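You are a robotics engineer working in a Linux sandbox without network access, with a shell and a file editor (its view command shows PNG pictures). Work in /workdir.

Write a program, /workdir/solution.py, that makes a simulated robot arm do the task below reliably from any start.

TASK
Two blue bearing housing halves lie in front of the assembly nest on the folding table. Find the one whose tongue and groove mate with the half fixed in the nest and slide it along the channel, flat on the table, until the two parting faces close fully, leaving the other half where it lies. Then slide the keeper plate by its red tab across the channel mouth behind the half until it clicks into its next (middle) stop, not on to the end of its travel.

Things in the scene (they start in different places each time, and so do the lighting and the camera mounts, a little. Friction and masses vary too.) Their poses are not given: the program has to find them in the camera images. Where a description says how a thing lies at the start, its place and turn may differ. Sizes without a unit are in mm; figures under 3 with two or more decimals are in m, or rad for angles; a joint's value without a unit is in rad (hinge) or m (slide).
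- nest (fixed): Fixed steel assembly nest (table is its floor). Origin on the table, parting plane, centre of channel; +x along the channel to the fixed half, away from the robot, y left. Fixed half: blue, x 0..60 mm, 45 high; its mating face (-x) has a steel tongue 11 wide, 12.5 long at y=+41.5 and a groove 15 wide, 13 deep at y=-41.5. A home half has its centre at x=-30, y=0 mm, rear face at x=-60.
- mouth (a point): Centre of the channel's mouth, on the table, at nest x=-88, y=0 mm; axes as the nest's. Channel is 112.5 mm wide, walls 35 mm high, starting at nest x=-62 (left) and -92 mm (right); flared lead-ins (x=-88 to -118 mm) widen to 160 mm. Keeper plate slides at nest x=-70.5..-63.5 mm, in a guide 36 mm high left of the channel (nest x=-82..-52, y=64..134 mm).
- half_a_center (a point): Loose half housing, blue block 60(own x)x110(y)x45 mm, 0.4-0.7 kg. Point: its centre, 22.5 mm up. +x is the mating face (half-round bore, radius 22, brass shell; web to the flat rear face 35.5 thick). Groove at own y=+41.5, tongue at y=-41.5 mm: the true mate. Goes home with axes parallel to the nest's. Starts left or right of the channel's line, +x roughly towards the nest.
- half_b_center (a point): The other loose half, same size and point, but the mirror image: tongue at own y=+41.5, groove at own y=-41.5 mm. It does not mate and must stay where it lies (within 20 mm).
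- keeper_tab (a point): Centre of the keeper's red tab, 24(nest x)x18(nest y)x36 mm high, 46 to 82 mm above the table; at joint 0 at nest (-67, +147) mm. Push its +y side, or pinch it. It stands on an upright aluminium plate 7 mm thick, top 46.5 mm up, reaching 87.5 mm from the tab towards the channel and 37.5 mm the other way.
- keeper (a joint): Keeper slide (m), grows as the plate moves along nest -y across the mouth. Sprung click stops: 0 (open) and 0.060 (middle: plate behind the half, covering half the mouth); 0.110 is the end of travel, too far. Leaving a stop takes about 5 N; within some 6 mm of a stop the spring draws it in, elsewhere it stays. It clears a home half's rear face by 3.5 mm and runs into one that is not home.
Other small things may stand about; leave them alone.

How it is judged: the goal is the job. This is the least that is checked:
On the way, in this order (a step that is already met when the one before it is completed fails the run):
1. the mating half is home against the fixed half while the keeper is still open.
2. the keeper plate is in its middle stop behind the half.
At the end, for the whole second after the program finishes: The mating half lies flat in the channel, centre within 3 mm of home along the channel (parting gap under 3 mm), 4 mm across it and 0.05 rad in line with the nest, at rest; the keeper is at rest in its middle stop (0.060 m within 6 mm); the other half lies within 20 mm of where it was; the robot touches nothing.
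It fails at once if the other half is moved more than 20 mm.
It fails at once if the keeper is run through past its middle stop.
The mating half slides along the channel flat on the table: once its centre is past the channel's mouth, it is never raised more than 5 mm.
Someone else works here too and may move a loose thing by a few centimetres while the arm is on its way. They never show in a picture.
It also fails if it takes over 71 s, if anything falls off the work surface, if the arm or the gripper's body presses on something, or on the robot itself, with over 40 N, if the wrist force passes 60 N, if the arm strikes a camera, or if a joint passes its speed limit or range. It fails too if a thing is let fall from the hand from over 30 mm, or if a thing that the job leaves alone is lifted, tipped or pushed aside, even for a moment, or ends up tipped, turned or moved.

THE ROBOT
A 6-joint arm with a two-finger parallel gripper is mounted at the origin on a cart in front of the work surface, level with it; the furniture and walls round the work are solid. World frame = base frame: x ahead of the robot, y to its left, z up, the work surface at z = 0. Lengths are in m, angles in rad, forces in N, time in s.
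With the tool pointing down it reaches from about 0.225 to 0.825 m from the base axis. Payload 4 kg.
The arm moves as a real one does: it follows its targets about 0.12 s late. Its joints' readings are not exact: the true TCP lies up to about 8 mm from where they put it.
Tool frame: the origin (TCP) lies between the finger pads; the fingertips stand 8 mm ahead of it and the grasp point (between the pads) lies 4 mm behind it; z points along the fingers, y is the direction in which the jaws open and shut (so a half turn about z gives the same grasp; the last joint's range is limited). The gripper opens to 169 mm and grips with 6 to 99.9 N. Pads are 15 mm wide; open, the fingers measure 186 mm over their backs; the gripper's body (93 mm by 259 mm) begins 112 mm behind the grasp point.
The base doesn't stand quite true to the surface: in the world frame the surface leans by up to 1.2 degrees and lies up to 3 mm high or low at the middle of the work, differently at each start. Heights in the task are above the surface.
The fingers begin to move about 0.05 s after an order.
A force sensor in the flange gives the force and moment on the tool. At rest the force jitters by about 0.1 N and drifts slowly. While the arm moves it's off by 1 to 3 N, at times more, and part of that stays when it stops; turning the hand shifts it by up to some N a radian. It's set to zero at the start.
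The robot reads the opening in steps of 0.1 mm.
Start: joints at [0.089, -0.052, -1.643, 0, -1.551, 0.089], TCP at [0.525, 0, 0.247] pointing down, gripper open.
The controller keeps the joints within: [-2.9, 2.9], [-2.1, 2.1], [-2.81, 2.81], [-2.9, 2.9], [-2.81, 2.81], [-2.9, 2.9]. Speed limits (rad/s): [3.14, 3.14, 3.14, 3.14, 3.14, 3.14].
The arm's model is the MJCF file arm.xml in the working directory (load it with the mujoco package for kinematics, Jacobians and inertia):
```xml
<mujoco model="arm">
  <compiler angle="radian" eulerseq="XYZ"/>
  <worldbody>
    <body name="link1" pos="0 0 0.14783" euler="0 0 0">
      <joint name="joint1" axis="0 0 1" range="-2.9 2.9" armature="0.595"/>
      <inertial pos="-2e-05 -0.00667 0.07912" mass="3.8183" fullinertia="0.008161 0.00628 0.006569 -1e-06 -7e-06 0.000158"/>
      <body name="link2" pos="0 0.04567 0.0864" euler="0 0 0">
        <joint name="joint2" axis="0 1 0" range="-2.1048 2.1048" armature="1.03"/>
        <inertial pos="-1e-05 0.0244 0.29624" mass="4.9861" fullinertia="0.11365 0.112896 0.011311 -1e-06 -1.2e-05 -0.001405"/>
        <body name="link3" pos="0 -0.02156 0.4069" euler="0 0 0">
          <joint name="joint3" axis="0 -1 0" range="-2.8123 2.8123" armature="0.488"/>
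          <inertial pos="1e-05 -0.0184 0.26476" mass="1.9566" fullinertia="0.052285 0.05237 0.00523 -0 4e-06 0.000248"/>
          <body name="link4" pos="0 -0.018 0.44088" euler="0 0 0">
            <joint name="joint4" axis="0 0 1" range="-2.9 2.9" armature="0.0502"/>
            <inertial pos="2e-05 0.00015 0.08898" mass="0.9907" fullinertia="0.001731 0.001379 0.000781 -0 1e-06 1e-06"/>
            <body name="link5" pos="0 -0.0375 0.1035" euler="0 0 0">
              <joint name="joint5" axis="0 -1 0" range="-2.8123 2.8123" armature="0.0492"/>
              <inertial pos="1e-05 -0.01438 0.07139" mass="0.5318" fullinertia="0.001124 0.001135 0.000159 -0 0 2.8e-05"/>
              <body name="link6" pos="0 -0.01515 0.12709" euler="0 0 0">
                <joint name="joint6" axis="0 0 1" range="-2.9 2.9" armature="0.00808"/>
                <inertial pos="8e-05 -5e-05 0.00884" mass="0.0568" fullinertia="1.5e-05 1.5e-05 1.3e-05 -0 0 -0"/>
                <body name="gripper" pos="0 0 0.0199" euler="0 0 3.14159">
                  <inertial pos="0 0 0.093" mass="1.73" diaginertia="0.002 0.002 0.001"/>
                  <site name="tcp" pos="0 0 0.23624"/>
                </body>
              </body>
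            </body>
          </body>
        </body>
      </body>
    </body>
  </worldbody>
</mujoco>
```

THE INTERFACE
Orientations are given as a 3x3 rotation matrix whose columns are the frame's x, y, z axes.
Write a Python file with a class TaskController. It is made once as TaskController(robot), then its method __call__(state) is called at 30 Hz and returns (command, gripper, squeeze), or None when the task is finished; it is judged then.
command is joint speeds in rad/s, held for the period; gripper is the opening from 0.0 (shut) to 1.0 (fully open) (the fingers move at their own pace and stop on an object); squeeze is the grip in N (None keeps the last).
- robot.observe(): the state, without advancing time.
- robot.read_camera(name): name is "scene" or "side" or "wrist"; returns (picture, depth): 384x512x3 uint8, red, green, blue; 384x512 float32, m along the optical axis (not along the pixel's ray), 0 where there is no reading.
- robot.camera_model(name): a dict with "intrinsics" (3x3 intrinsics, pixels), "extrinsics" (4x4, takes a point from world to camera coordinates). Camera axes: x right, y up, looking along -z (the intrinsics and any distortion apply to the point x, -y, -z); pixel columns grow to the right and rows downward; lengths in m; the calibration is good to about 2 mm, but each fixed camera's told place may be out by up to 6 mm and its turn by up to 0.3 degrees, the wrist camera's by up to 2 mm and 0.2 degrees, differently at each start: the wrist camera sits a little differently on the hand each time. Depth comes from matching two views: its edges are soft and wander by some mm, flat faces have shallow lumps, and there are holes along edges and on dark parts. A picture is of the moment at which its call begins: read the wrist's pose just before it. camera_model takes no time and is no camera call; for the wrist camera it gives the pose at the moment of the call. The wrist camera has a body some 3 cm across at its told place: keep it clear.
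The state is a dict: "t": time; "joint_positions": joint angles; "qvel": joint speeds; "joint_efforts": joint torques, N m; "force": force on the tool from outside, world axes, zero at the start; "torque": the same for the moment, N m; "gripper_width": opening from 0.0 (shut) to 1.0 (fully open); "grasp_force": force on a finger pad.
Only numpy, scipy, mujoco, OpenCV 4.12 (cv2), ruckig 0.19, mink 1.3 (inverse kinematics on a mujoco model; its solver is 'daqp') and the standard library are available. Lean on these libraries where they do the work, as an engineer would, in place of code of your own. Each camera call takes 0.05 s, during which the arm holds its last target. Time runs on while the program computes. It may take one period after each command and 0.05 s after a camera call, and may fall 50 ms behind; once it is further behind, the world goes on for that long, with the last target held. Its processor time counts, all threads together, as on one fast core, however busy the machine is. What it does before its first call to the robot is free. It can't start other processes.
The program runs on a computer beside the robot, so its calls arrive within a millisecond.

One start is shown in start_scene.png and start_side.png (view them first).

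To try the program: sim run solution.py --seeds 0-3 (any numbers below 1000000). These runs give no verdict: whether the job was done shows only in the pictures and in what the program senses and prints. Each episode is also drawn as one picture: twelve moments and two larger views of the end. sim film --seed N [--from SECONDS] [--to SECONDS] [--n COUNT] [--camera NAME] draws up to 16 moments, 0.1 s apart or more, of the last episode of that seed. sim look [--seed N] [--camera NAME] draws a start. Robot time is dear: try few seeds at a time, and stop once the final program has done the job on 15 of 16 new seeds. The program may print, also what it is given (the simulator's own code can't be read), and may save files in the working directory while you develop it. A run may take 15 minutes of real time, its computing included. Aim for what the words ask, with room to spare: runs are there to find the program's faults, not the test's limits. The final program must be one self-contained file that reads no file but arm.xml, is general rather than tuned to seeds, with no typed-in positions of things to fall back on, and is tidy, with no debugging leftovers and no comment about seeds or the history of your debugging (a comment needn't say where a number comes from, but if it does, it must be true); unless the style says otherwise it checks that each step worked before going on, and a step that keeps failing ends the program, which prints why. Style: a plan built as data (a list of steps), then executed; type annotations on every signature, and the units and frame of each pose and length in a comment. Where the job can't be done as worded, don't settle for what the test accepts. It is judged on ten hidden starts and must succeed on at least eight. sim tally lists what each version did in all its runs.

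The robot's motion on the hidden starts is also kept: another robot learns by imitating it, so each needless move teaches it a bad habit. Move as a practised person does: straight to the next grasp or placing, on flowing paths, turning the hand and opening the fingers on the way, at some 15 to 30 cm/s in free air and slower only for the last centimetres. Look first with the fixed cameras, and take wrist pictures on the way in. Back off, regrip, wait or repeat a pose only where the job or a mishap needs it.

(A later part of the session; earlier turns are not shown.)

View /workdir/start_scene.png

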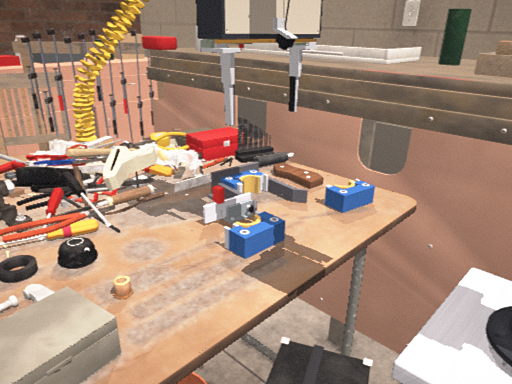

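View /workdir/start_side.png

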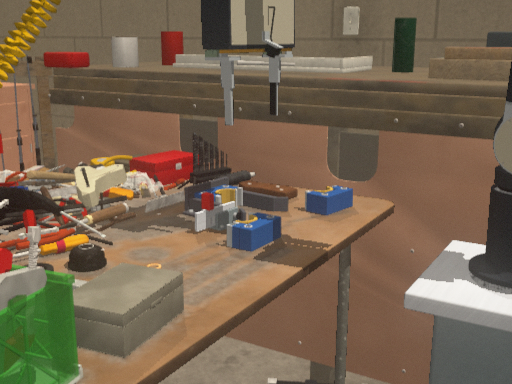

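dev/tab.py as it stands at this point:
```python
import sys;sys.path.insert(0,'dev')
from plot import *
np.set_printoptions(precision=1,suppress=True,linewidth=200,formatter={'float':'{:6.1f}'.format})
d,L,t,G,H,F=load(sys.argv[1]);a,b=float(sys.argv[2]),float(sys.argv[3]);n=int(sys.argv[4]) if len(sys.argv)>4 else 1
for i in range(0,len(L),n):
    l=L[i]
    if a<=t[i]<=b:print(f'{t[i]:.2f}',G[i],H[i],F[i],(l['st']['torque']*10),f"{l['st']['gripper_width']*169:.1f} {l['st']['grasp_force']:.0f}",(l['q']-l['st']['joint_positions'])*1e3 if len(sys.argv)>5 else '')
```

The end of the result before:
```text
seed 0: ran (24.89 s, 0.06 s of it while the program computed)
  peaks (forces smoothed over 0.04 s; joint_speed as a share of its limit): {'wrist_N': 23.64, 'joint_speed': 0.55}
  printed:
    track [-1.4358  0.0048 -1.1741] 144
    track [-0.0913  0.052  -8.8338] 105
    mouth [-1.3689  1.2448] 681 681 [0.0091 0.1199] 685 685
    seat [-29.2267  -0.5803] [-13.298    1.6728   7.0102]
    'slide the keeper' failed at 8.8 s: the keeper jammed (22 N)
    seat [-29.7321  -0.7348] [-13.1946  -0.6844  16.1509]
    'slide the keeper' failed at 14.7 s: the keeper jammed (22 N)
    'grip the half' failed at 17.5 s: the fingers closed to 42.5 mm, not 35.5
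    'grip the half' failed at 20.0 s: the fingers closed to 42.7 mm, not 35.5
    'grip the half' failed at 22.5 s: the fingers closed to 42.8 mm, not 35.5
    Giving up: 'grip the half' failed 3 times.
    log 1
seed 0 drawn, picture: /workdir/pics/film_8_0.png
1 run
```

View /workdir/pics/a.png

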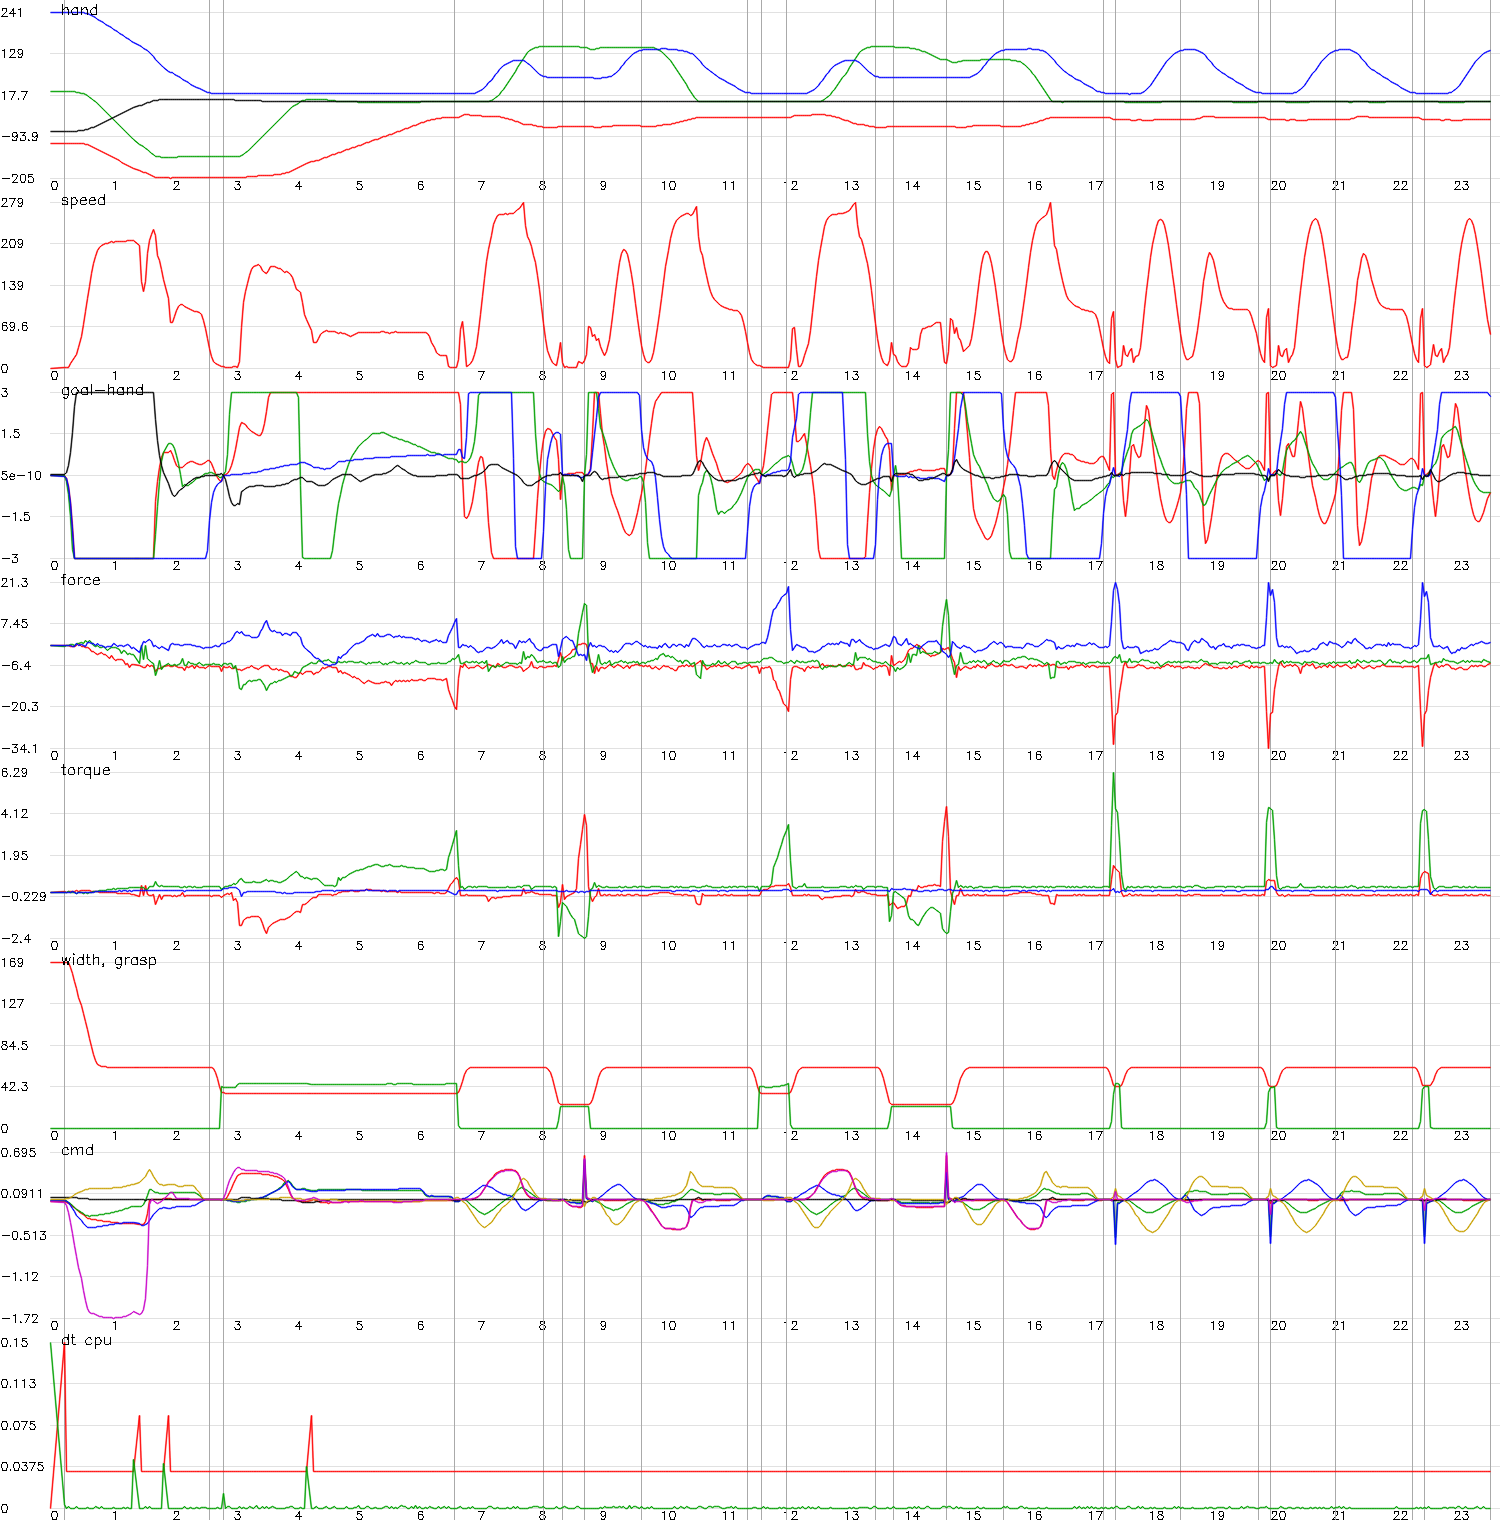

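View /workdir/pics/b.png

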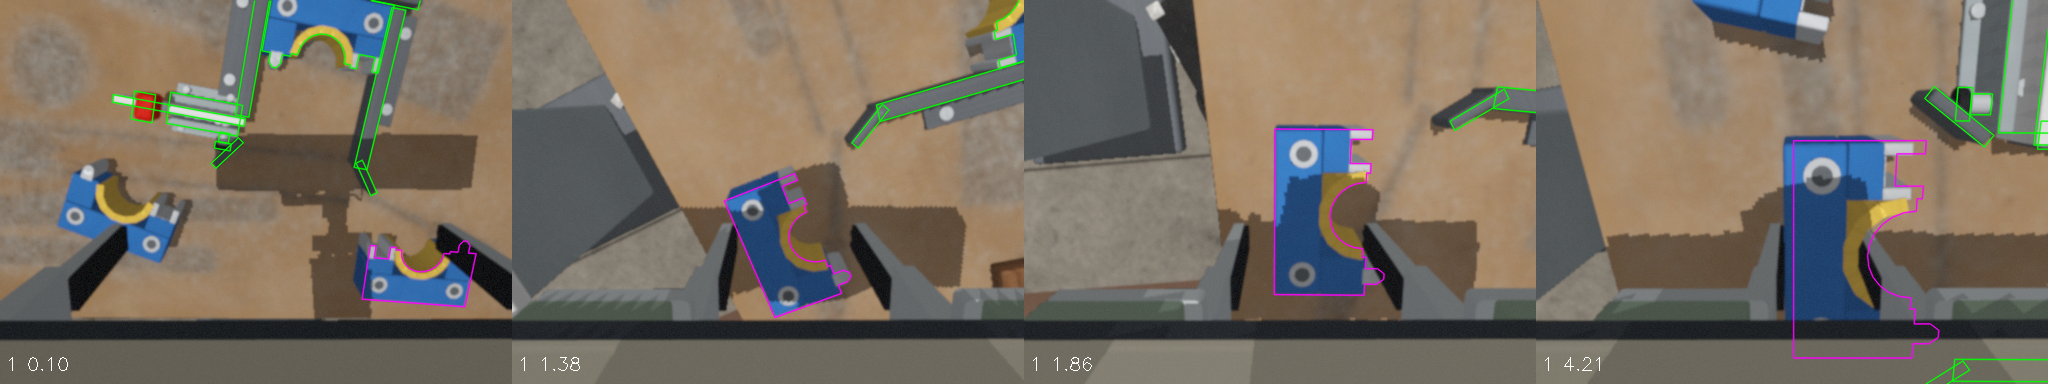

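```bash
cd /workdir; python dev/tab.py 1 3.7 6.2 3; python dev/tab.py 1 6.2 8.9; python dev/tab.py 1 11.4 14.8 2;  sim film --seed 0 --from 6.2 --to 9.2 --n 12 --camera wrist
```

View /workdir/pics/film_8_0.png

```text
3.71 [-191.3  -31.3   22.2    0.5] [-196.7  -55.6   22.0    0.9] [  -7.6  -12.2    4.6] [ -15.3    5.4    0.1] 35.5 45 
3.81 [-185.8  -16.4   22.2    0.3] [-194.2  -39.2   21.9    0.6] [  -8.3  -11.3    3.5] [ -14.5    5.8   -0.5] 35.5 45 
3.91 [-177.0   -4.8   22.2    0.1] [-189.7  -23.8   21.9    0.4] [  -9.1  -10.2    3.7] [ -13.4    7.6   -0.5] 35.5 45 
4.01 [-169.0   -1.4   22.2    0.0] [-182.6  -10.6   21.8    0.2] [ -10.6   -8.5    4.5] [ -10.5   10.2   -0.4] 35.5 45 
4.11 [-163.0   -1.2   22.2    0.0] [-174.1   -0.9   21.8    0.1] [  -8.9   -8.7    2.7] [ -10.7    8.2   -0.4] 35.5 45 
4.21 [-157.0   -1.2   22.2    0.0] [-166.7    4.7   21.8    0.3] [  -8.6   -6.5   -1.1] [  -6.0    7.5   -0.4] 35.5 45 
4.36 [-152.2   -0.3   22.2    0.0] [-158.7    5.9   22.0    0.3] [  -9.0   -5.8   -4.2] [  -3.1    7.1    0.2] 35.5 45 
4.46 [-146.4   -0.1   22.2    0.0] [-153.3    5.3   22.0    0.4] [  -7.3   -5.1   -5.6] [  -1.2    4.3    0.6] 35.5 45 
4.56 [-140.4   -0.1   22.2    0.0] [-147.3    3.9   22.0    0.3] [  -6.9   -4.6   -6.6] [  -1.2    3.4    0.8] 35.5 45 
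4.66 [-134.4   -0.1   22.2    0.0] [-141.4    2.0   21.9    0.1] [  -7.1   -5.6   -6.2] [  -1.4    3.2    0.5] 35.5 45 
4.76 [-128.4   -0.1   22.2    0.0] [-135.8    0.6   21.7    0.0] [  -8.1   -5.4   -4.4] [  -0.1    6.0    0.7] 35.5 45 
4.86 [-122.4   -0.1   22.2    0.0] [-130.1   -0.3   21.7   -0.0] [  -9.2   -5.6   -2.4] [   0.4    8.4    0.7] 35.5 45 
4.96 [-116.4   -0.1   22.2    0.0] [-124.7   -0.8   21.7    0.0] [ -10.7   -5.3   -0.2] [   0.7   10.2    0.9] 35.5 45 
5.06 [-110.4   -0.1   22.2    0.0] [-118.9   -1.1   21.7    0.2] [ -10.9   -5.7    0.8] [   0.6   11.3    1.0] 35.5 45 
5.16 [-104.4   -0.1   22.2    0.0] [-113.0   -1.4   21.6    0.2] [ -12.5   -6.0    1.8] [   1.1   12.4    1.1] 35.5 45 
5.26 [ -98.4   -0.1   22.2    0.0] [-107.0   -1.6   21.6    0.1] [ -12.0   -5.8    3.6] [   1.1   13.7    1.0] 35.5 45 
5.36 [ -92.4   -0.1   22.2    0.0] [-101.1   -1.6   21.6   -0.0] [ -12.6   -5.4    4.3] [   1.0   14.3    0.6] 35.5 45 
5.46 [ -86.4   -0.1   22.2    0.0] [ -95.1   -1.7   21.6   -0.0] [ -12.3   -6.1    3.1] [   0.6   13.3    1.0] 35.5 45 
5.56 [ -80.4   -0.1   22.2    0.0] [ -89.2   -1.5   21.6   -0.1] [ -12.2   -5.6    3.9] [   0.3   14.3    1.0] 35.5 45 
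5.66 [ -74.4   -0.1   22.2    0.0] [ -83.2   -1.5   21.6   -0.3] [ -11.5   -5.5    3.0] [   0.4   13.2    0.8] 35.5 45 
5.76 [ -68.4   -0.1   22.2    0.0] [ -77.2   -1.4   21.6   -0.2] [ -12.0   -5.7    2.9] [  -0.0   13.7    0.8] 35.5 45 
5.86 [ -62.4   -0.1   22.2    0.0] [ -71.2   -1.3   21.5   -0.1] [ -11.6   -5.6    2.7] [  -0.0   13.0    0.6] 35.5 45 
5.96 [ -56.4   -0.1   22.2    0.0] [ -65.2   -1.2   21.5    0.0] [ -11.6   -5.5    2.3] [  -0.3   12.8    0.9] 35.5 45 
6.06 [ -50.4   -0.1   22.2    0.0] [ -59.3   -1.1   21.5    0.1] [ -11.3   -5.5    2.0] [  -0.2   12.4    0.8] 35.5 45 
6.16 [ -46.0   -0.1   22.2    0.0] [ -53.3   -1.0   21.5    0.1] [ -11.5   -5.5    1.9] [  -0.1   11.8    0.8] 35.5 45 
6.22 [ -44.7   -0.1   22.2    0.0] [ -49.6   -1.0   21.5    0.1] [ -10.9   -6.3    1.2] [  -0.4   11.0    0.8] 35.5 45 
6.26 [ -44.0   -0.1   22.2    0.0] [ -48.2   -0.9   21.5    0.0] [ -10.8   -5.8    1.3] [  -0.4   11.1    0.7] 35.5 45 
6.29 [ -43.3   -0.1   22.2    0.0] [ -47.1   -0.9   21.5    0.0] [ -11.0   -6.0    1.6] [  -0.6   11.0    0.6] 35.5 45 
6.33 [ -42.7   -0.1   22.2    0.0] [ -46.2   -0.9   21.5    0.0] [ -11.2   -5.9    2.0] [  -0.3   11.5    0.7] 35.5 45 
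6.36 [ -42.0   -0.1   22.2    0.0] [ -45.4   -0.9   21.5    0.0] [ -11.1   -5.7    1.6] [  -0.4   11.6    0.8] 35.5 45 
6.39 [ -41.3   -0.1   22.2    0.0] [ -44.7   -0.9   21.5    0.0] [ -11.1   -6.0    1.7] [  -0.5   11.7    0.8] 35.5 45 
6.42 [ -40.7   -0.1   22.2    0.0] [ -44.0   -0.8   21.5    0.0] [ -11.6   -5.9    1.2] [  -0.6   11.7    0.9] 35.5 45 
6.46 [ -40.0   -0.1   22.2    0.0] [ -43.3   -0.8   21.5    0.0] [ -11.3   -5.9    1.2] [  -0.6   11.5    0.7] 35.5 45 
6.49 [ -39.3   -0.1   22.2    0.0] [ -42.7   -0.8   21.5    0.0] [ -11.0   -5.8    1.1] [  -0.3   11.7    0.7] 35.5 45 
6.53 [ -38.7   -0.1   22.2    0.0] [ -42.6   -0.7   21.5   -0.0] [ -14.7   -5.2    3.4] [   2.2   17.9    0.1] 35.5 45 
6.56 [ -38.0   -0.1   22.2    0.0] [ -42.6   -0.7   21.5   -0.0] [ -16.5   -5.1    4.8] [   4.1   21.5   -0.2] 35.5 45 
6.59 [ -37.3   -0.1   22.2    0.0] [ -42.5   -0.7   21.5   -0.0] [ -18.2   -4.4    6.2] [   5.2   25.1   -0.9] 35.5 45 
6.62 [ -37.3   -0.1   22.2    0.0] [ -42.5   -0.7   21.5   -0.0] [ -20.2   -4.4    7.8] [   6.4   28.6   -1.0] 35.5 45 
6.66 [ -37.3   -0.1   22.2    0.0] [ -42.5   -0.7   21.5   -0.0] [ -21.4   -4.0    9.1] [   7.4   32.1   -1.3] 35.5 45 
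6.69 [ -37.3   -0.1   22.2    0.0] [ -42.0   -0.6   21.3    0.0] [ -10.8   -3.0   -0.7] [   5.9   14.1    0.7] 36.5 3 
6.72 [ -37.3   -0.1   22.2    0.0] [ -39.9   -0.6   21.3    0.1] [  -6.6   -5.9   -0.6] [  -1.8    2.5    0.9] 40.9 0 
6.76 [ -37.3   -0.1   22.3    0.0] [ -37.3   -0.6   21.7    0.1] [  -7.4   -6.0    0.3] [  -2.0    2.8    0.7] 47.5 0 
6.79 [ -37.3   -0.1   22.6    0.0] [ -35.8   -0.6   22.0    0.1] [  -5.8   -5.7    0.1] [  -1.9    1.3    0.9] 54.3 0 
6.83 [ -37.3   -0.1   23.4    0.0] [ -35.7   -0.6   22.0    0.1] [  -6.9   -5.2    0.0] [  -1.5    2.4    0.7] 58.3 0 
6.86 [ -37.3   -0.1   25.0    0.0] [ -35.9   -0.6   22.0    0.1] [  -7.7   -5.6   -0.4] [  -1.6    2.9    0.7] 60.1 0 
6.89 [ -37.3   -0.0   27.5    0.0] [ -36.1   -0.7   22.1    0.1] [  -7.2   -5.7    0.3] [  -1.6    2.9    0.7] 61.1 0 
6.92 [ -37.4    0.1   30.8    0.0] [ -36.4   -0.7   22.4    0.1] [  -7.4   -5.1   -0.6] [  -1.6    2.7    0.6] 61.6 0 
6.96 [ -37.4    0.4   35.1    0.0] [ -36.9   -0.8   22.9    0.0] [  -7.2   -5.6   -0.8] [  -1.8    2.8    0.8] 61.7 0 
6.99 [ -37.5    1.0   40.2    0.0] [ -37.5   -0.9   23.9    0.0] [  -6.5   -5.4   -1.7] [  -1.5    2.7    0.8] 61.8 0 
7.03 [ -37.7    1.9   46.1   -0.0] [ -38.2   -1.0   25.8   -0.0] [  -6.7   -5.8   -2.3] [  -1.8    2.8    0.9] 62.0 0 
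7.06 [ -38.0    3.4   52.9    0.0] [ -38.7   -1.0   28.8   -0.1] [  -7.2   -5.5   -1.8] [  -1.9    2.7    0.6] 62.0 0 
7.09 [ -38.5    5.6   60.3    0.0] [ -39.1   -1.0   32.8   -0.1] [  -7.6   -5.4   -1.8] [  -1.8    3.0    0.7] 62.0 0 
7.12 [ -39.1    8.7   67.9    0.0] [ -39.3   -0.7   37.8   -0.2] [  -7.4   -5.8   -1.1] [  -1.8    2.7    0.6] 62.0 0 
7.16 [ -39.9   12.8   75.5    0.0] [ -39.3   -0.3   43.7   -0.2] [  -6.7   -4.9   -0.5] [  -2.1    2.8    0.7] 62.0 0 
7.19 [ -41.0   17.8   82.4    0.0] [ -39.2    0.3   50.3   -0.3] [  -6.3   -8.7   -0.6] [  -4.9    2.6    0.8] 62.0 0 
7.22 [ -42.2   23.6   88.7   -0.0] [ -39.3    2.4   57.4   -0.4] [  -6.7   -6.8   -0.8] [  -3.0    2.5    0.6] 62.0 0 
7.26 [ -43.5   30.2   94.2    0.0] [ -39.5    5.6   64.7   -0.4] [  -7.1   -6.5   -0.5] [  -2.8    2.5    0.8] 62.0 0 
7.29 [ -45.0   37.4   98.8    0.0] [ -39.8    9.7   72.0   -0.4] [  -7.3   -7.3   -0.4] [  -3.1    2.5    0.7] 62.0 0 
7.33 [ -46.5   45.1  102.5    0.0] [ -40.2   14.6   78.9   -0.4] [  -6.0   -6.5    0.5] [  -3.0    2.6    0.6] 62.0 0 
7.36 [ -48.1   53.0  105.5    0.0] [ -40.9   20.3   85.2   -0.3] [  -6.2   -6.8    1.1] [  -2.9    2.5    0.7] 62.0 0 
7.39 [ -49.8   61.2  107.8   -0.0] [ -41.8   26.7   90.9   -0.3] [  -6.9   -6.4    2.1] [  -2.6    2.5    0.7] 62.0 0 
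7.42 [ -51.5   69.6  109.4    0.0] [ -43.0   33.7   95.8   -0.2] [  -7.2   -6.1    0.8] [  -2.5    2.4    0.8] 62.0 0 
7.46 [ -53.2   78.0  110.6    0.0] [ -44.4   41.1   99.9   -0.2] [  -7.1   -5.5    1.3] [  -2.2    2.6    0.8] 62.0 0 
7.49 [ -54.9   86.4  111.3    0.0] [ -45.9   48.9  103.3   -0.2] [  -7.0   -5.7    1.7] [  -2.1    2.8    0.8] 62.0 0 
7.53 [ -56.7   94.9  111.6    0.0] [ -47.5   56.9  106.0   -0.1] [  -6.6   -5.8    0.7] [  -2.1    2.6    0.8] 62.0 0 
7.56 [ -58.4  103.4  111.2   -0.0] [ -49.3   65.1  108.0   -0.1] [  -6.4   -5.8    0.6] [  -1.8    2.5    0.7] 62.0 0 
7.59 [ -60.1  111.8  110.1    0.0] [ -51.1   73.5  109.5   -0.0] [  -6.8   -6.0    0.4] [  -1.9    2.5    0.7] 62.0 0 
7.62 [ -61.8  120.0  107.9    0.0] [ -52.9   82.0  110.5   -0.0] [  -7.1   -5.8   -1.1] [  -1.8    2.5    0.8] 62.0 0 
7.66 [ -63.3  127.7  104.5    0.0] [ -54.7   90.6  111.4    0.0] [  -7.1   -6.2    0.5] [  -2.0    2.8    0.7] 62.0 0 
7.69 [ -64.7  134.3   99.8   -0.0] [ -56.6   99.3  111.7    0.1] [  -7.0   -5.7    1.8] [  -1.9    2.7    0.8] 62.0 0 
7.72 [ -65.7  139.3   94.2    0.0] [ -58.6  108.2  111.1    0.2] [  -7.4   -5.8    1.2] [  -1.8    2.5    0.8] 62.0 0 
7.76 [ -66.4  142.7   88.4    0.0] [ -60.7  117.0  109.4    0.3] [  -8.6   -2.0    1.6] [   1.7    3.5    0.6] 62.0 0 
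7.79 [ -66.8  144.8   82.9    0.0] [ -62.2  124.5  106.9    0.3] [  -7.8   -4.6    1.1] [  -0.9    3.4    0.8] 62.0 0 
7.83 [ -67.1  145.9   78.0    0.0] [ -62.8  131.1  103.7    0.4] [  -7.6   -3.6    1.6] [   0.1    3.2    0.8] 62.0 0 
7.86 [ -67.2  146.6   74.0    0.0] [ -62.9  136.7   99.4    0.4] [  -7.0   -4.0    2.4] [  -0.1    3.2    0.9] 62.0 0 
7.89 [ -67.2  146.8   70.8    0.0] [ -62.9  141.1   94.2    0.4] [  -5.3   -2.8    1.2] [   0.3    1.2    0.7] 62.0 0 
7.92 [ -67.3  147.0   68.4    0.0] [ -64.1  143.8   88.6    0.3] [  -7.3   -3.5    0.7] [  -0.3    2.5    0.7] 62.0 0 
7.96 [ -67.3  147.0   67.0    0.0] [ -65.3  145.5   83.1    0.3] [  -7.3   -4.5   -0.5] [  -0.7    2.7    0.7] 62.0 0 
7.99 [ -67.3  147.0   66.3    0.0] [ -66.4  146.5   78.1    0.2] [  -7.7   -5.5   -1.2] [  -0.8    2.9    0.8] 62.0 0 
8.03 [ -67.3  147.0   66.0    0.0] [ -67.3  147.0   73.9    0.2] [  -7.1   -5.1   -1.6] [  -1.1    2.7    0.8] 62.0 0 
8.06 [ -67.3  147.0   66.0    0.0] [ -68.0  147.2   70.5    0.1] [  -6.9   -5.1   -1.6] [  -1.3    2.8    0.8] 62.0 0 
8.09 [ -67.3  147.0   66.0    0.0] [ -68.5  147.3   68.1    0.1] [  -7.2   -4.9   -0.7] [  -1.5    3.0    0.7] 62.0 0 
8.12 [ -67.3  147.0   66.0    0.0] [ -68.8  147.3   66.4    0.1] [  -7.4   -5.4   -0.6] [  -1.4    2.9    0.8] 62.0 0 
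8.16 [ -67.3  147.0   66.0    0.0] [ -68.9  147.3   65.4    0.0] [  -7.0   -5.7   -0.4] [  -1.5    2.9    0.7] 61.0 0 
8.19 [ -67.3  147.0   66.0    0.0] [ -68.9  147.3   64.9    0.0] [  -6.8   -5.4    0.2] [  -1.5    2.8    0.7] 56.6 0 
8.22 [ -67.3  147.0   66.0    0.0] [ -68.8  147.4   64.6   -0.0] [  -6.9   -5.8    0.4] [  -1.7    2.7    0.6] 50.0 0 
8.26 [ -67.3  147.0   66.0    0.0] [ -68.6  147.5   64.5   -0.0] [  -6.5   -5.6    0.4] [  -1.8    2.7    0.7] 42.5 0 
8.29 [ -67.3  147.0   66.0    0.0] [ -68.5  147.5   64.5   -0.0] [  -7.0   -5.5    0.3] [  -1.7    2.7    0.7] 34.5 0 
8.32 [ -67.3  147.0   66.0    0.0] [ -67.8  147.6   64.5   -0.0] [  -4.5   -7.1   -3.7] [  -8.3  -23.5    0.4] 26.4 8 
8.36 [ -67.3  147.0   66.0    0.0] [ -66.4  147.5   64.5   -0.1] [  -2.1   -6.6   -0.9] [  -5.5  -15.5    0.5] 23.9 22 
8.39 [ -66.3  147.2   64.6   -0.1] [ -66.3  147.2   64.6   -0.1] [  -5.0   -3.6    2.1] [   4.1   -5.6    0.5] 23.9 22 
8.43 [ -66.3  146.9   64.6   -0.1] [ -66.3  147.3   64.5   -0.1] [  -3.9   -5.4    2.8] [  -3.8   -6.3    0.5] 23.9 22 
8.46 [ -66.3  146.1   64.6   -0.1] [ -66.3  147.3   64.5   -0.1] [  -3.6   -4.6    3.0] [  -2.4   -7.3    0.6] 23.9 22 
8.49 [ -66.3  144.6   64.6   -0.1] [ -66.3  147.3   64.5   -0.1] [  -2.7   -4.4    2.3] [  -1.6   -9.4    0.5] 23.9 22 
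8.53 [ -66.3  142.8   64.6   -0.1] [ -66.3  147.3   64.6   -0.1] [  -2.5   -4.1    1.9] [  -1.2  -11.5    0.6] 23.9 22 
8.56 [ -66.3  140.8   64.6   -0.1] [ -66.4  147.3   64.5   -0.1] [  -1.3   -3.5    1.6] [  -0.9  -13.5    0.6] 23.9 22 
8.59 [ -66.3  138.8   64.6   -0.1] [ -66.4  147.3   64.6   -0.1] [  -1.2   -3.5    0.1] [  -0.4  -14.5    0.4] 23.9 22 
8.62 [ -66.3  136.8   64.6   -0.1] [ -66.4  147.2   64.6   -0.1] [  -0.2   -1.4   -1.7] [   2.1  -18.0    0.4] 23.9 22 
8.66 [ -66.3  134.8   64.6   -0.1] [ -66.4  146.9   64.6   -0.1] [   0.3    4.3   -3.3] [  17.4  -21.9    0.0] 23.9 22 
8.69 [ -66.3  132.8   64.6   -0.1] [ -66.4  146.6   64.6    0.0] [   0.4    7.5   -2.8] [  24.9  -22.7    0.2] 23.9 22 
8.72 [ -66.3  130.8   64.6   -0.1] [ -66.4  146.3   64.7    0.1] [   0.8   11.2   -3.1] [  32.9  -23.3    0.3] 23.9 22 
8.76 [ -66.4  145.9   64.7    0.0] [ -66.4  145.9   64.7    0.0] [   0.8   14.2   -3.0] [  40.7  -24.0    0.1] 23.9 22 
8.79 [ -66.4  145.9   64.7    0.0] [ -66.4  145.1   64.7    0.0] [   0.4   13.5   -5.0] [  34.7  -23.4    0.1] 23.9 22 
8.82 [ -66.4  145.9   64.7    0.0] [ -66.4  142.8   64.6    0.0] [  -2.3   -2.7   -0.5] [   3.0  -12.9    0.5] 23.9 22 
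8.86 [ -66.4  145.9   64.7    0.0] [ -66.6  140.6   64.5    0.0] [  -6.1   -6.0    1.2] [  -2.2    1.5    0.7] 24.8 0 
8.89 [ -66.4  145.9   64.7    0.0] [ -67.9  139.5   63.8   -0.1] [  -5.8   -8.8   -0.1] [  -5.0    1.8    0.6] 29.4 0 
11.43 [ -42.5   -0.6   22.0   -0.0] [ -42.9   -0.5   24.0    0.0] [  -6.6   -5.9   -1.1] [  -1.5    2.7    0.8] 62.0 0 
11.49 [ -42.5   -0.6   22.0   -0.0] [ -42.8   -0.7   22.7   -0.0] [  -7.1   -5.5   -0.3] [  -1.8    2.8    0.7] 61.0 0 
11.56 [ -42.5   -0.6   22.0   -0.0] [ -42.5   -0.8   22.4   -0.1] [  -6.9   -5.6    0.4] [  -1.8    2.6    0.8] 50.0 0 
11.62 [ -42.5   -0.6   22.0   -0.0] [ -42.2   -0.8   22.3   -0.1] [  -9.4   -5.6    0.4] [  -1.9    0.3    0.8] 35.8 42 
11.69 [ -42.0   -0.7   22.3   -0.0] [ -42.3   -0.8   22.3   -0.0] [  -7.5   -4.4    1.0] [   1.1    2.8    0.8] 35.5 42 
11.76 [ -40.7   -0.6   22.3   -0.0] [ -42.3   -0.8   22.3    0.0] [  -7.3   -4.1    2.6] [   1.6    3.1    0.8] 35.5 42 
11.82 [ -39.4   -0.5   22.3   -0.0] [ -42.3   -0.8   22.2   -0.0] [  -7.8   -4.0    9.5] [   2.7    4.7    0.8] 35.5 42 
11.89 [ -38.1   -0.4   22.3   -0.0] [ -42.3   -0.7   22.2    0.0] [ -12.0   -5.0   12.4] [   3.3   15.4    0.9] 35.5 42 
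11.96 [ -36.7   -0.2   22.3   -0.0] [ -42.3   -0.7   22.2    0.0] [ -15.4   -5.2   14.6] [   3.3   21.7    1.0] 35.5 42 
12.03 [ -35.4   -0.1   22.3   -0.0] [ -42.2   -0.7   22.1    0.0] [ -19.1   -6.0   16.7] [   3.7   28.4    1.2] 35.5 43 
12.09 [ -35.4   -0.1   22.3   -0.0] [ -42.3   -0.8   22.1   -0.1] [ -21.9   -5.6   19.7] [   4.7   35.5    1.1] 35.5 45 
12.16 [ -35.4   -0.1   22.3   -0.0] [ -39.9   -0.5   20.9    0.0] [  -7.2   -5.3   -1.4] [  -1.7    2.8    0.9] 40.9 0 
12.22 [ -35.4   -0.1   22.6   -0.0] [ -36.6   -0.1   20.6    0.0] [  -6.7   -5.0    0.3] [  -1.6    1.9    0.9] 54.3 0 
12.29 [ -35.4   -0.1   25.1   -0.0] [ -36.7   -0.2   20.6   -0.0] [  -7.5   -5.4   -0.4] [  -1.5    3.0    0.8] 60.1 0 
12.36 [ -35.5    0.2   30.9   -0.0] [ -37.0   -0.3   21.5   -0.0] [  -8.5   -5.5   -0.4] [  -1.5    4.3    0.7] 61.6 0 
12.43 [ -35.6    1.0   40.2   -0.0] [ -36.4   -0.4   23.9   -0.1] [  -6.9   -5.1   -1.8] [  -1.4    2.5    0.8] 61.8 0 
12.49 [ -36.2    3.4   53.0   -0.0] [ -36.0   -0.3   29.0   -0.1] [  -7.0   -4.7   -1.8] [  -1.7    2.4    0.7] 62.0 0 
12.56 [ -37.3    8.7   68.0   -0.0] [ -35.7   -0.0   38.2   -0.2] [  -7.1   -5.0   -2.0] [  -1.7    2.7    0.7] 62.0 0 
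12.62 [ -39.3   17.8   82.5   -0.0] [ -35.3    0.9   50.8   -0.3] [  -6.7   -7.4   -1.3] [  -3.4    2.6    0.8] 62.0 0 
12.69 [ -41.9   30.3   94.2   -0.0] [ -35.7    5.7   65.2   -0.4] [  -6.9   -7.0   -0.4] [  -2.8    2.5    0.6] 62.0 0 
12.76 [ -45.1   45.1  102.5   -0.0] [ -36.9   14.6   79.3   -0.4] [  -6.7   -7.1    0.8] [  -3.0    2.4    0.6] 62.0 0 
12.82 [ -48.6   61.2  107.7   -0.0] [ -39.1   26.6   91.2   -0.3] [  -6.5   -6.8    0.8] [  -2.9    2.6    0.7] 62.0 0 
12.89 [ -52.2   77.9  110.6   -0.0] [ -42.2   40.9  100.1   -0.3] [  -6.9   -6.9    0.8] [  -2.3    2.5    0.8] 62.0 0 
12.96 [ -55.8   94.8  111.6   -0.0] [ -45.8   56.7  106.1   -0.2] [  -6.4   -6.3    1.6] [  -2.1    2.8    0.9] 62.0 0 
13.03 [ -59.4  111.7  110.1   -0.0] [ -49.7   73.2  109.5   -0.1] [  -6.5   -7.0    0.7] [  -1.8    2.9    0.7] 62.0 0 
13.09 [ -62.8  127.6  104.6   -0.0] [ -53.6   90.3  111.1   -0.1] [  -6.6   -5.7   -0.3] [  -1.9    2.6    0.8] 62.0 0 
13.16 [ -65.3  139.2   94.3   -0.0] [ -57.8  107.9  111.0    0.1] [  -6.3   -6.1    2.3] [  -1.9    2.6    0.9] 62.0 0 
13.22 [ -66.5  144.7   83.0   -0.0] [ -61.7  124.3  107.1    0.3] [  -7.7   -5.0    1.5] [  -0.4    3.2    0.8] 62.0 0 
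13.29 [ -66.9  146.5   74.1   -0.0] [ -62.7  136.6   99.6    0.3] [  -7.5   -3.9    1.2] [   0.2    3.1    0.8] 62.0 0 
13.36 [ -67.0  147.0   68.5   -0.0] [ -64.0  143.8   88.9    0.3] [  -6.6   -4.1   -0.0] [  -0.2    2.6    0.7] 62.0 0 
13.43 [ -67.0  147.0   66.3   -0.0] [ -66.3  146.5   78.5    0.3] [  -6.9   -4.3   -0.5] [  -0.8    2.8    0.8] 62.0 0 
13.49 [ -67.0  147.0   66.0    0.0] [ -67.9  147.3   71.0    0.2] [  -7.8   -5.1   -1.3] [  -1.3    2.7    0.7] 62.0 0 
13.56 [ -67.0  147.0   66.0    0.0] [ -68.7  147.4   66.9    0.1] [  -7.1   -5.7   -0.8] [  -1.7    2.7    0.8] 62.0 0 
13.62 [ -67.0  147.0   66.0    0.0] [ -68.7  147.5   65.3    0.1] [  -6.9   -5.9   -0.4] [  -1.6    2.7    0.8] 56.6 0 
13.69 [ -67.0  147.0   66.0    0.0] [ -68.4  147.6   64.9    0.1] [  -6.6   -5.4    0.4] [  -1.8    2.6    0.7] 42.5 0 
13.76 [ -67.0  147.0   66.0    0.0] [ -67.9  147.8   64.8    0.1] [ -10.0   -6.6   -0.2] [  -6.8  -15.6    0.6] 26.4 8 
13.82 [ -66.3  146.8   64.9    0.1] [ -66.3  146.8   64.9    0.1] [  -6.4   -7.1    3.0] [  -5.3   -0.3    1.5] 23.6 22 
13.89 [ -66.3  145.7   64.9    0.1] [ -66.3  145.7   64.9    0.1] [  -5.5   -7.2    0.6] [  -8.8   -0.6    1.6] 23.6 22 
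13.96 [ -66.3  142.4   64.9    0.1] [ -66.3  145.4   64.9    0.0] [  -5.5   -7.6    0.2] [  -7.8   -2.2    1.5] 23.6 22 
14.03 [ -66.3  138.4   64.9    0.1] [ -66.4  145.3   64.9    0.0] [  -3.3   -5.9    2.4] [  -5.7   -7.1    1.5] 23.6 22 
14.09 [ -66.3  134.4   64.9    0.1] [ -66.5  143.9   64.9    0.1] [  -1.0   -5.5    0.9] [  -2.4  -14.2    1.4] 23.6 22 
14.16 [ -66.3  130.4   64.9    0.1] [ -66.5  141.8   65.0    0.2] [  -0.2   -2.8   -0.3] [   1.1  -15.6    1.0] 23.6 22 
14.22 [ -66.3  126.4   64.9    0.1] [ -66.5  139.7   65.0    0.3] [   0.1   -0.0   -1.0] [   3.6  -17.6    0.6] 23.6 22 
14.29 [ -66.3  122.4   64.9    0.1] [ -66.5  135.6   65.0    0.3] [  -1.0   -2.0    0.2] [   2.4  -13.5    0.4] 23.6 22 
14.36 [ -66.3  118.4   64.9    0.1] [ -66.5  131.1   65.0    0.3] [  -2.6   -2.5    1.0] [   3.2  -10.1    0.6] 23.6 22 
14.43 [ -66.3  114.4   64.9    0.1] [ -66.5  126.4   65.0    0.2] [  -3.6   -2.5    1.4] [   3.6   -7.9    0.6] 23.6 22 
14.49 [ -66.3  110.4   64.9    0.1] [ -66.5  121.5   65.0    0.2] [  -3.1   -1.9    1.6] [   4.0   -8.8    0.9] 23.6 22 
14.56 [ -66.3  106.4   64.9    0.1] [ -66.5  116.4   65.0    0.1] [  -2.5   -2.6    0.9] [   3.3  -10.3    1.2] 23.6 22 
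14.62 [ -66.3  102.4   64.9    0.1] [ -66.6  112.6   65.1    0.1] [  -0.9    6.6   -1.9] [  26.5  -18.9    1.2] 23.6 22 
14.69 [ -66.6  112.0   65.1    0.0] [ -66.6  112.0   65.1    0.0] [  -1.0   15.5   -2.8] [  44.6  -21.9    1.0] 23.6 22 
14.76 [ -66.6  112.0   65.1    0.0] [ -66.6  108.3   65.1    0.0] [  -2.4   -3.6   -2.8] [   0.5  -10.2    1.5] 23.6 22 
picture: /workdir/pics/part_0_0.png
```

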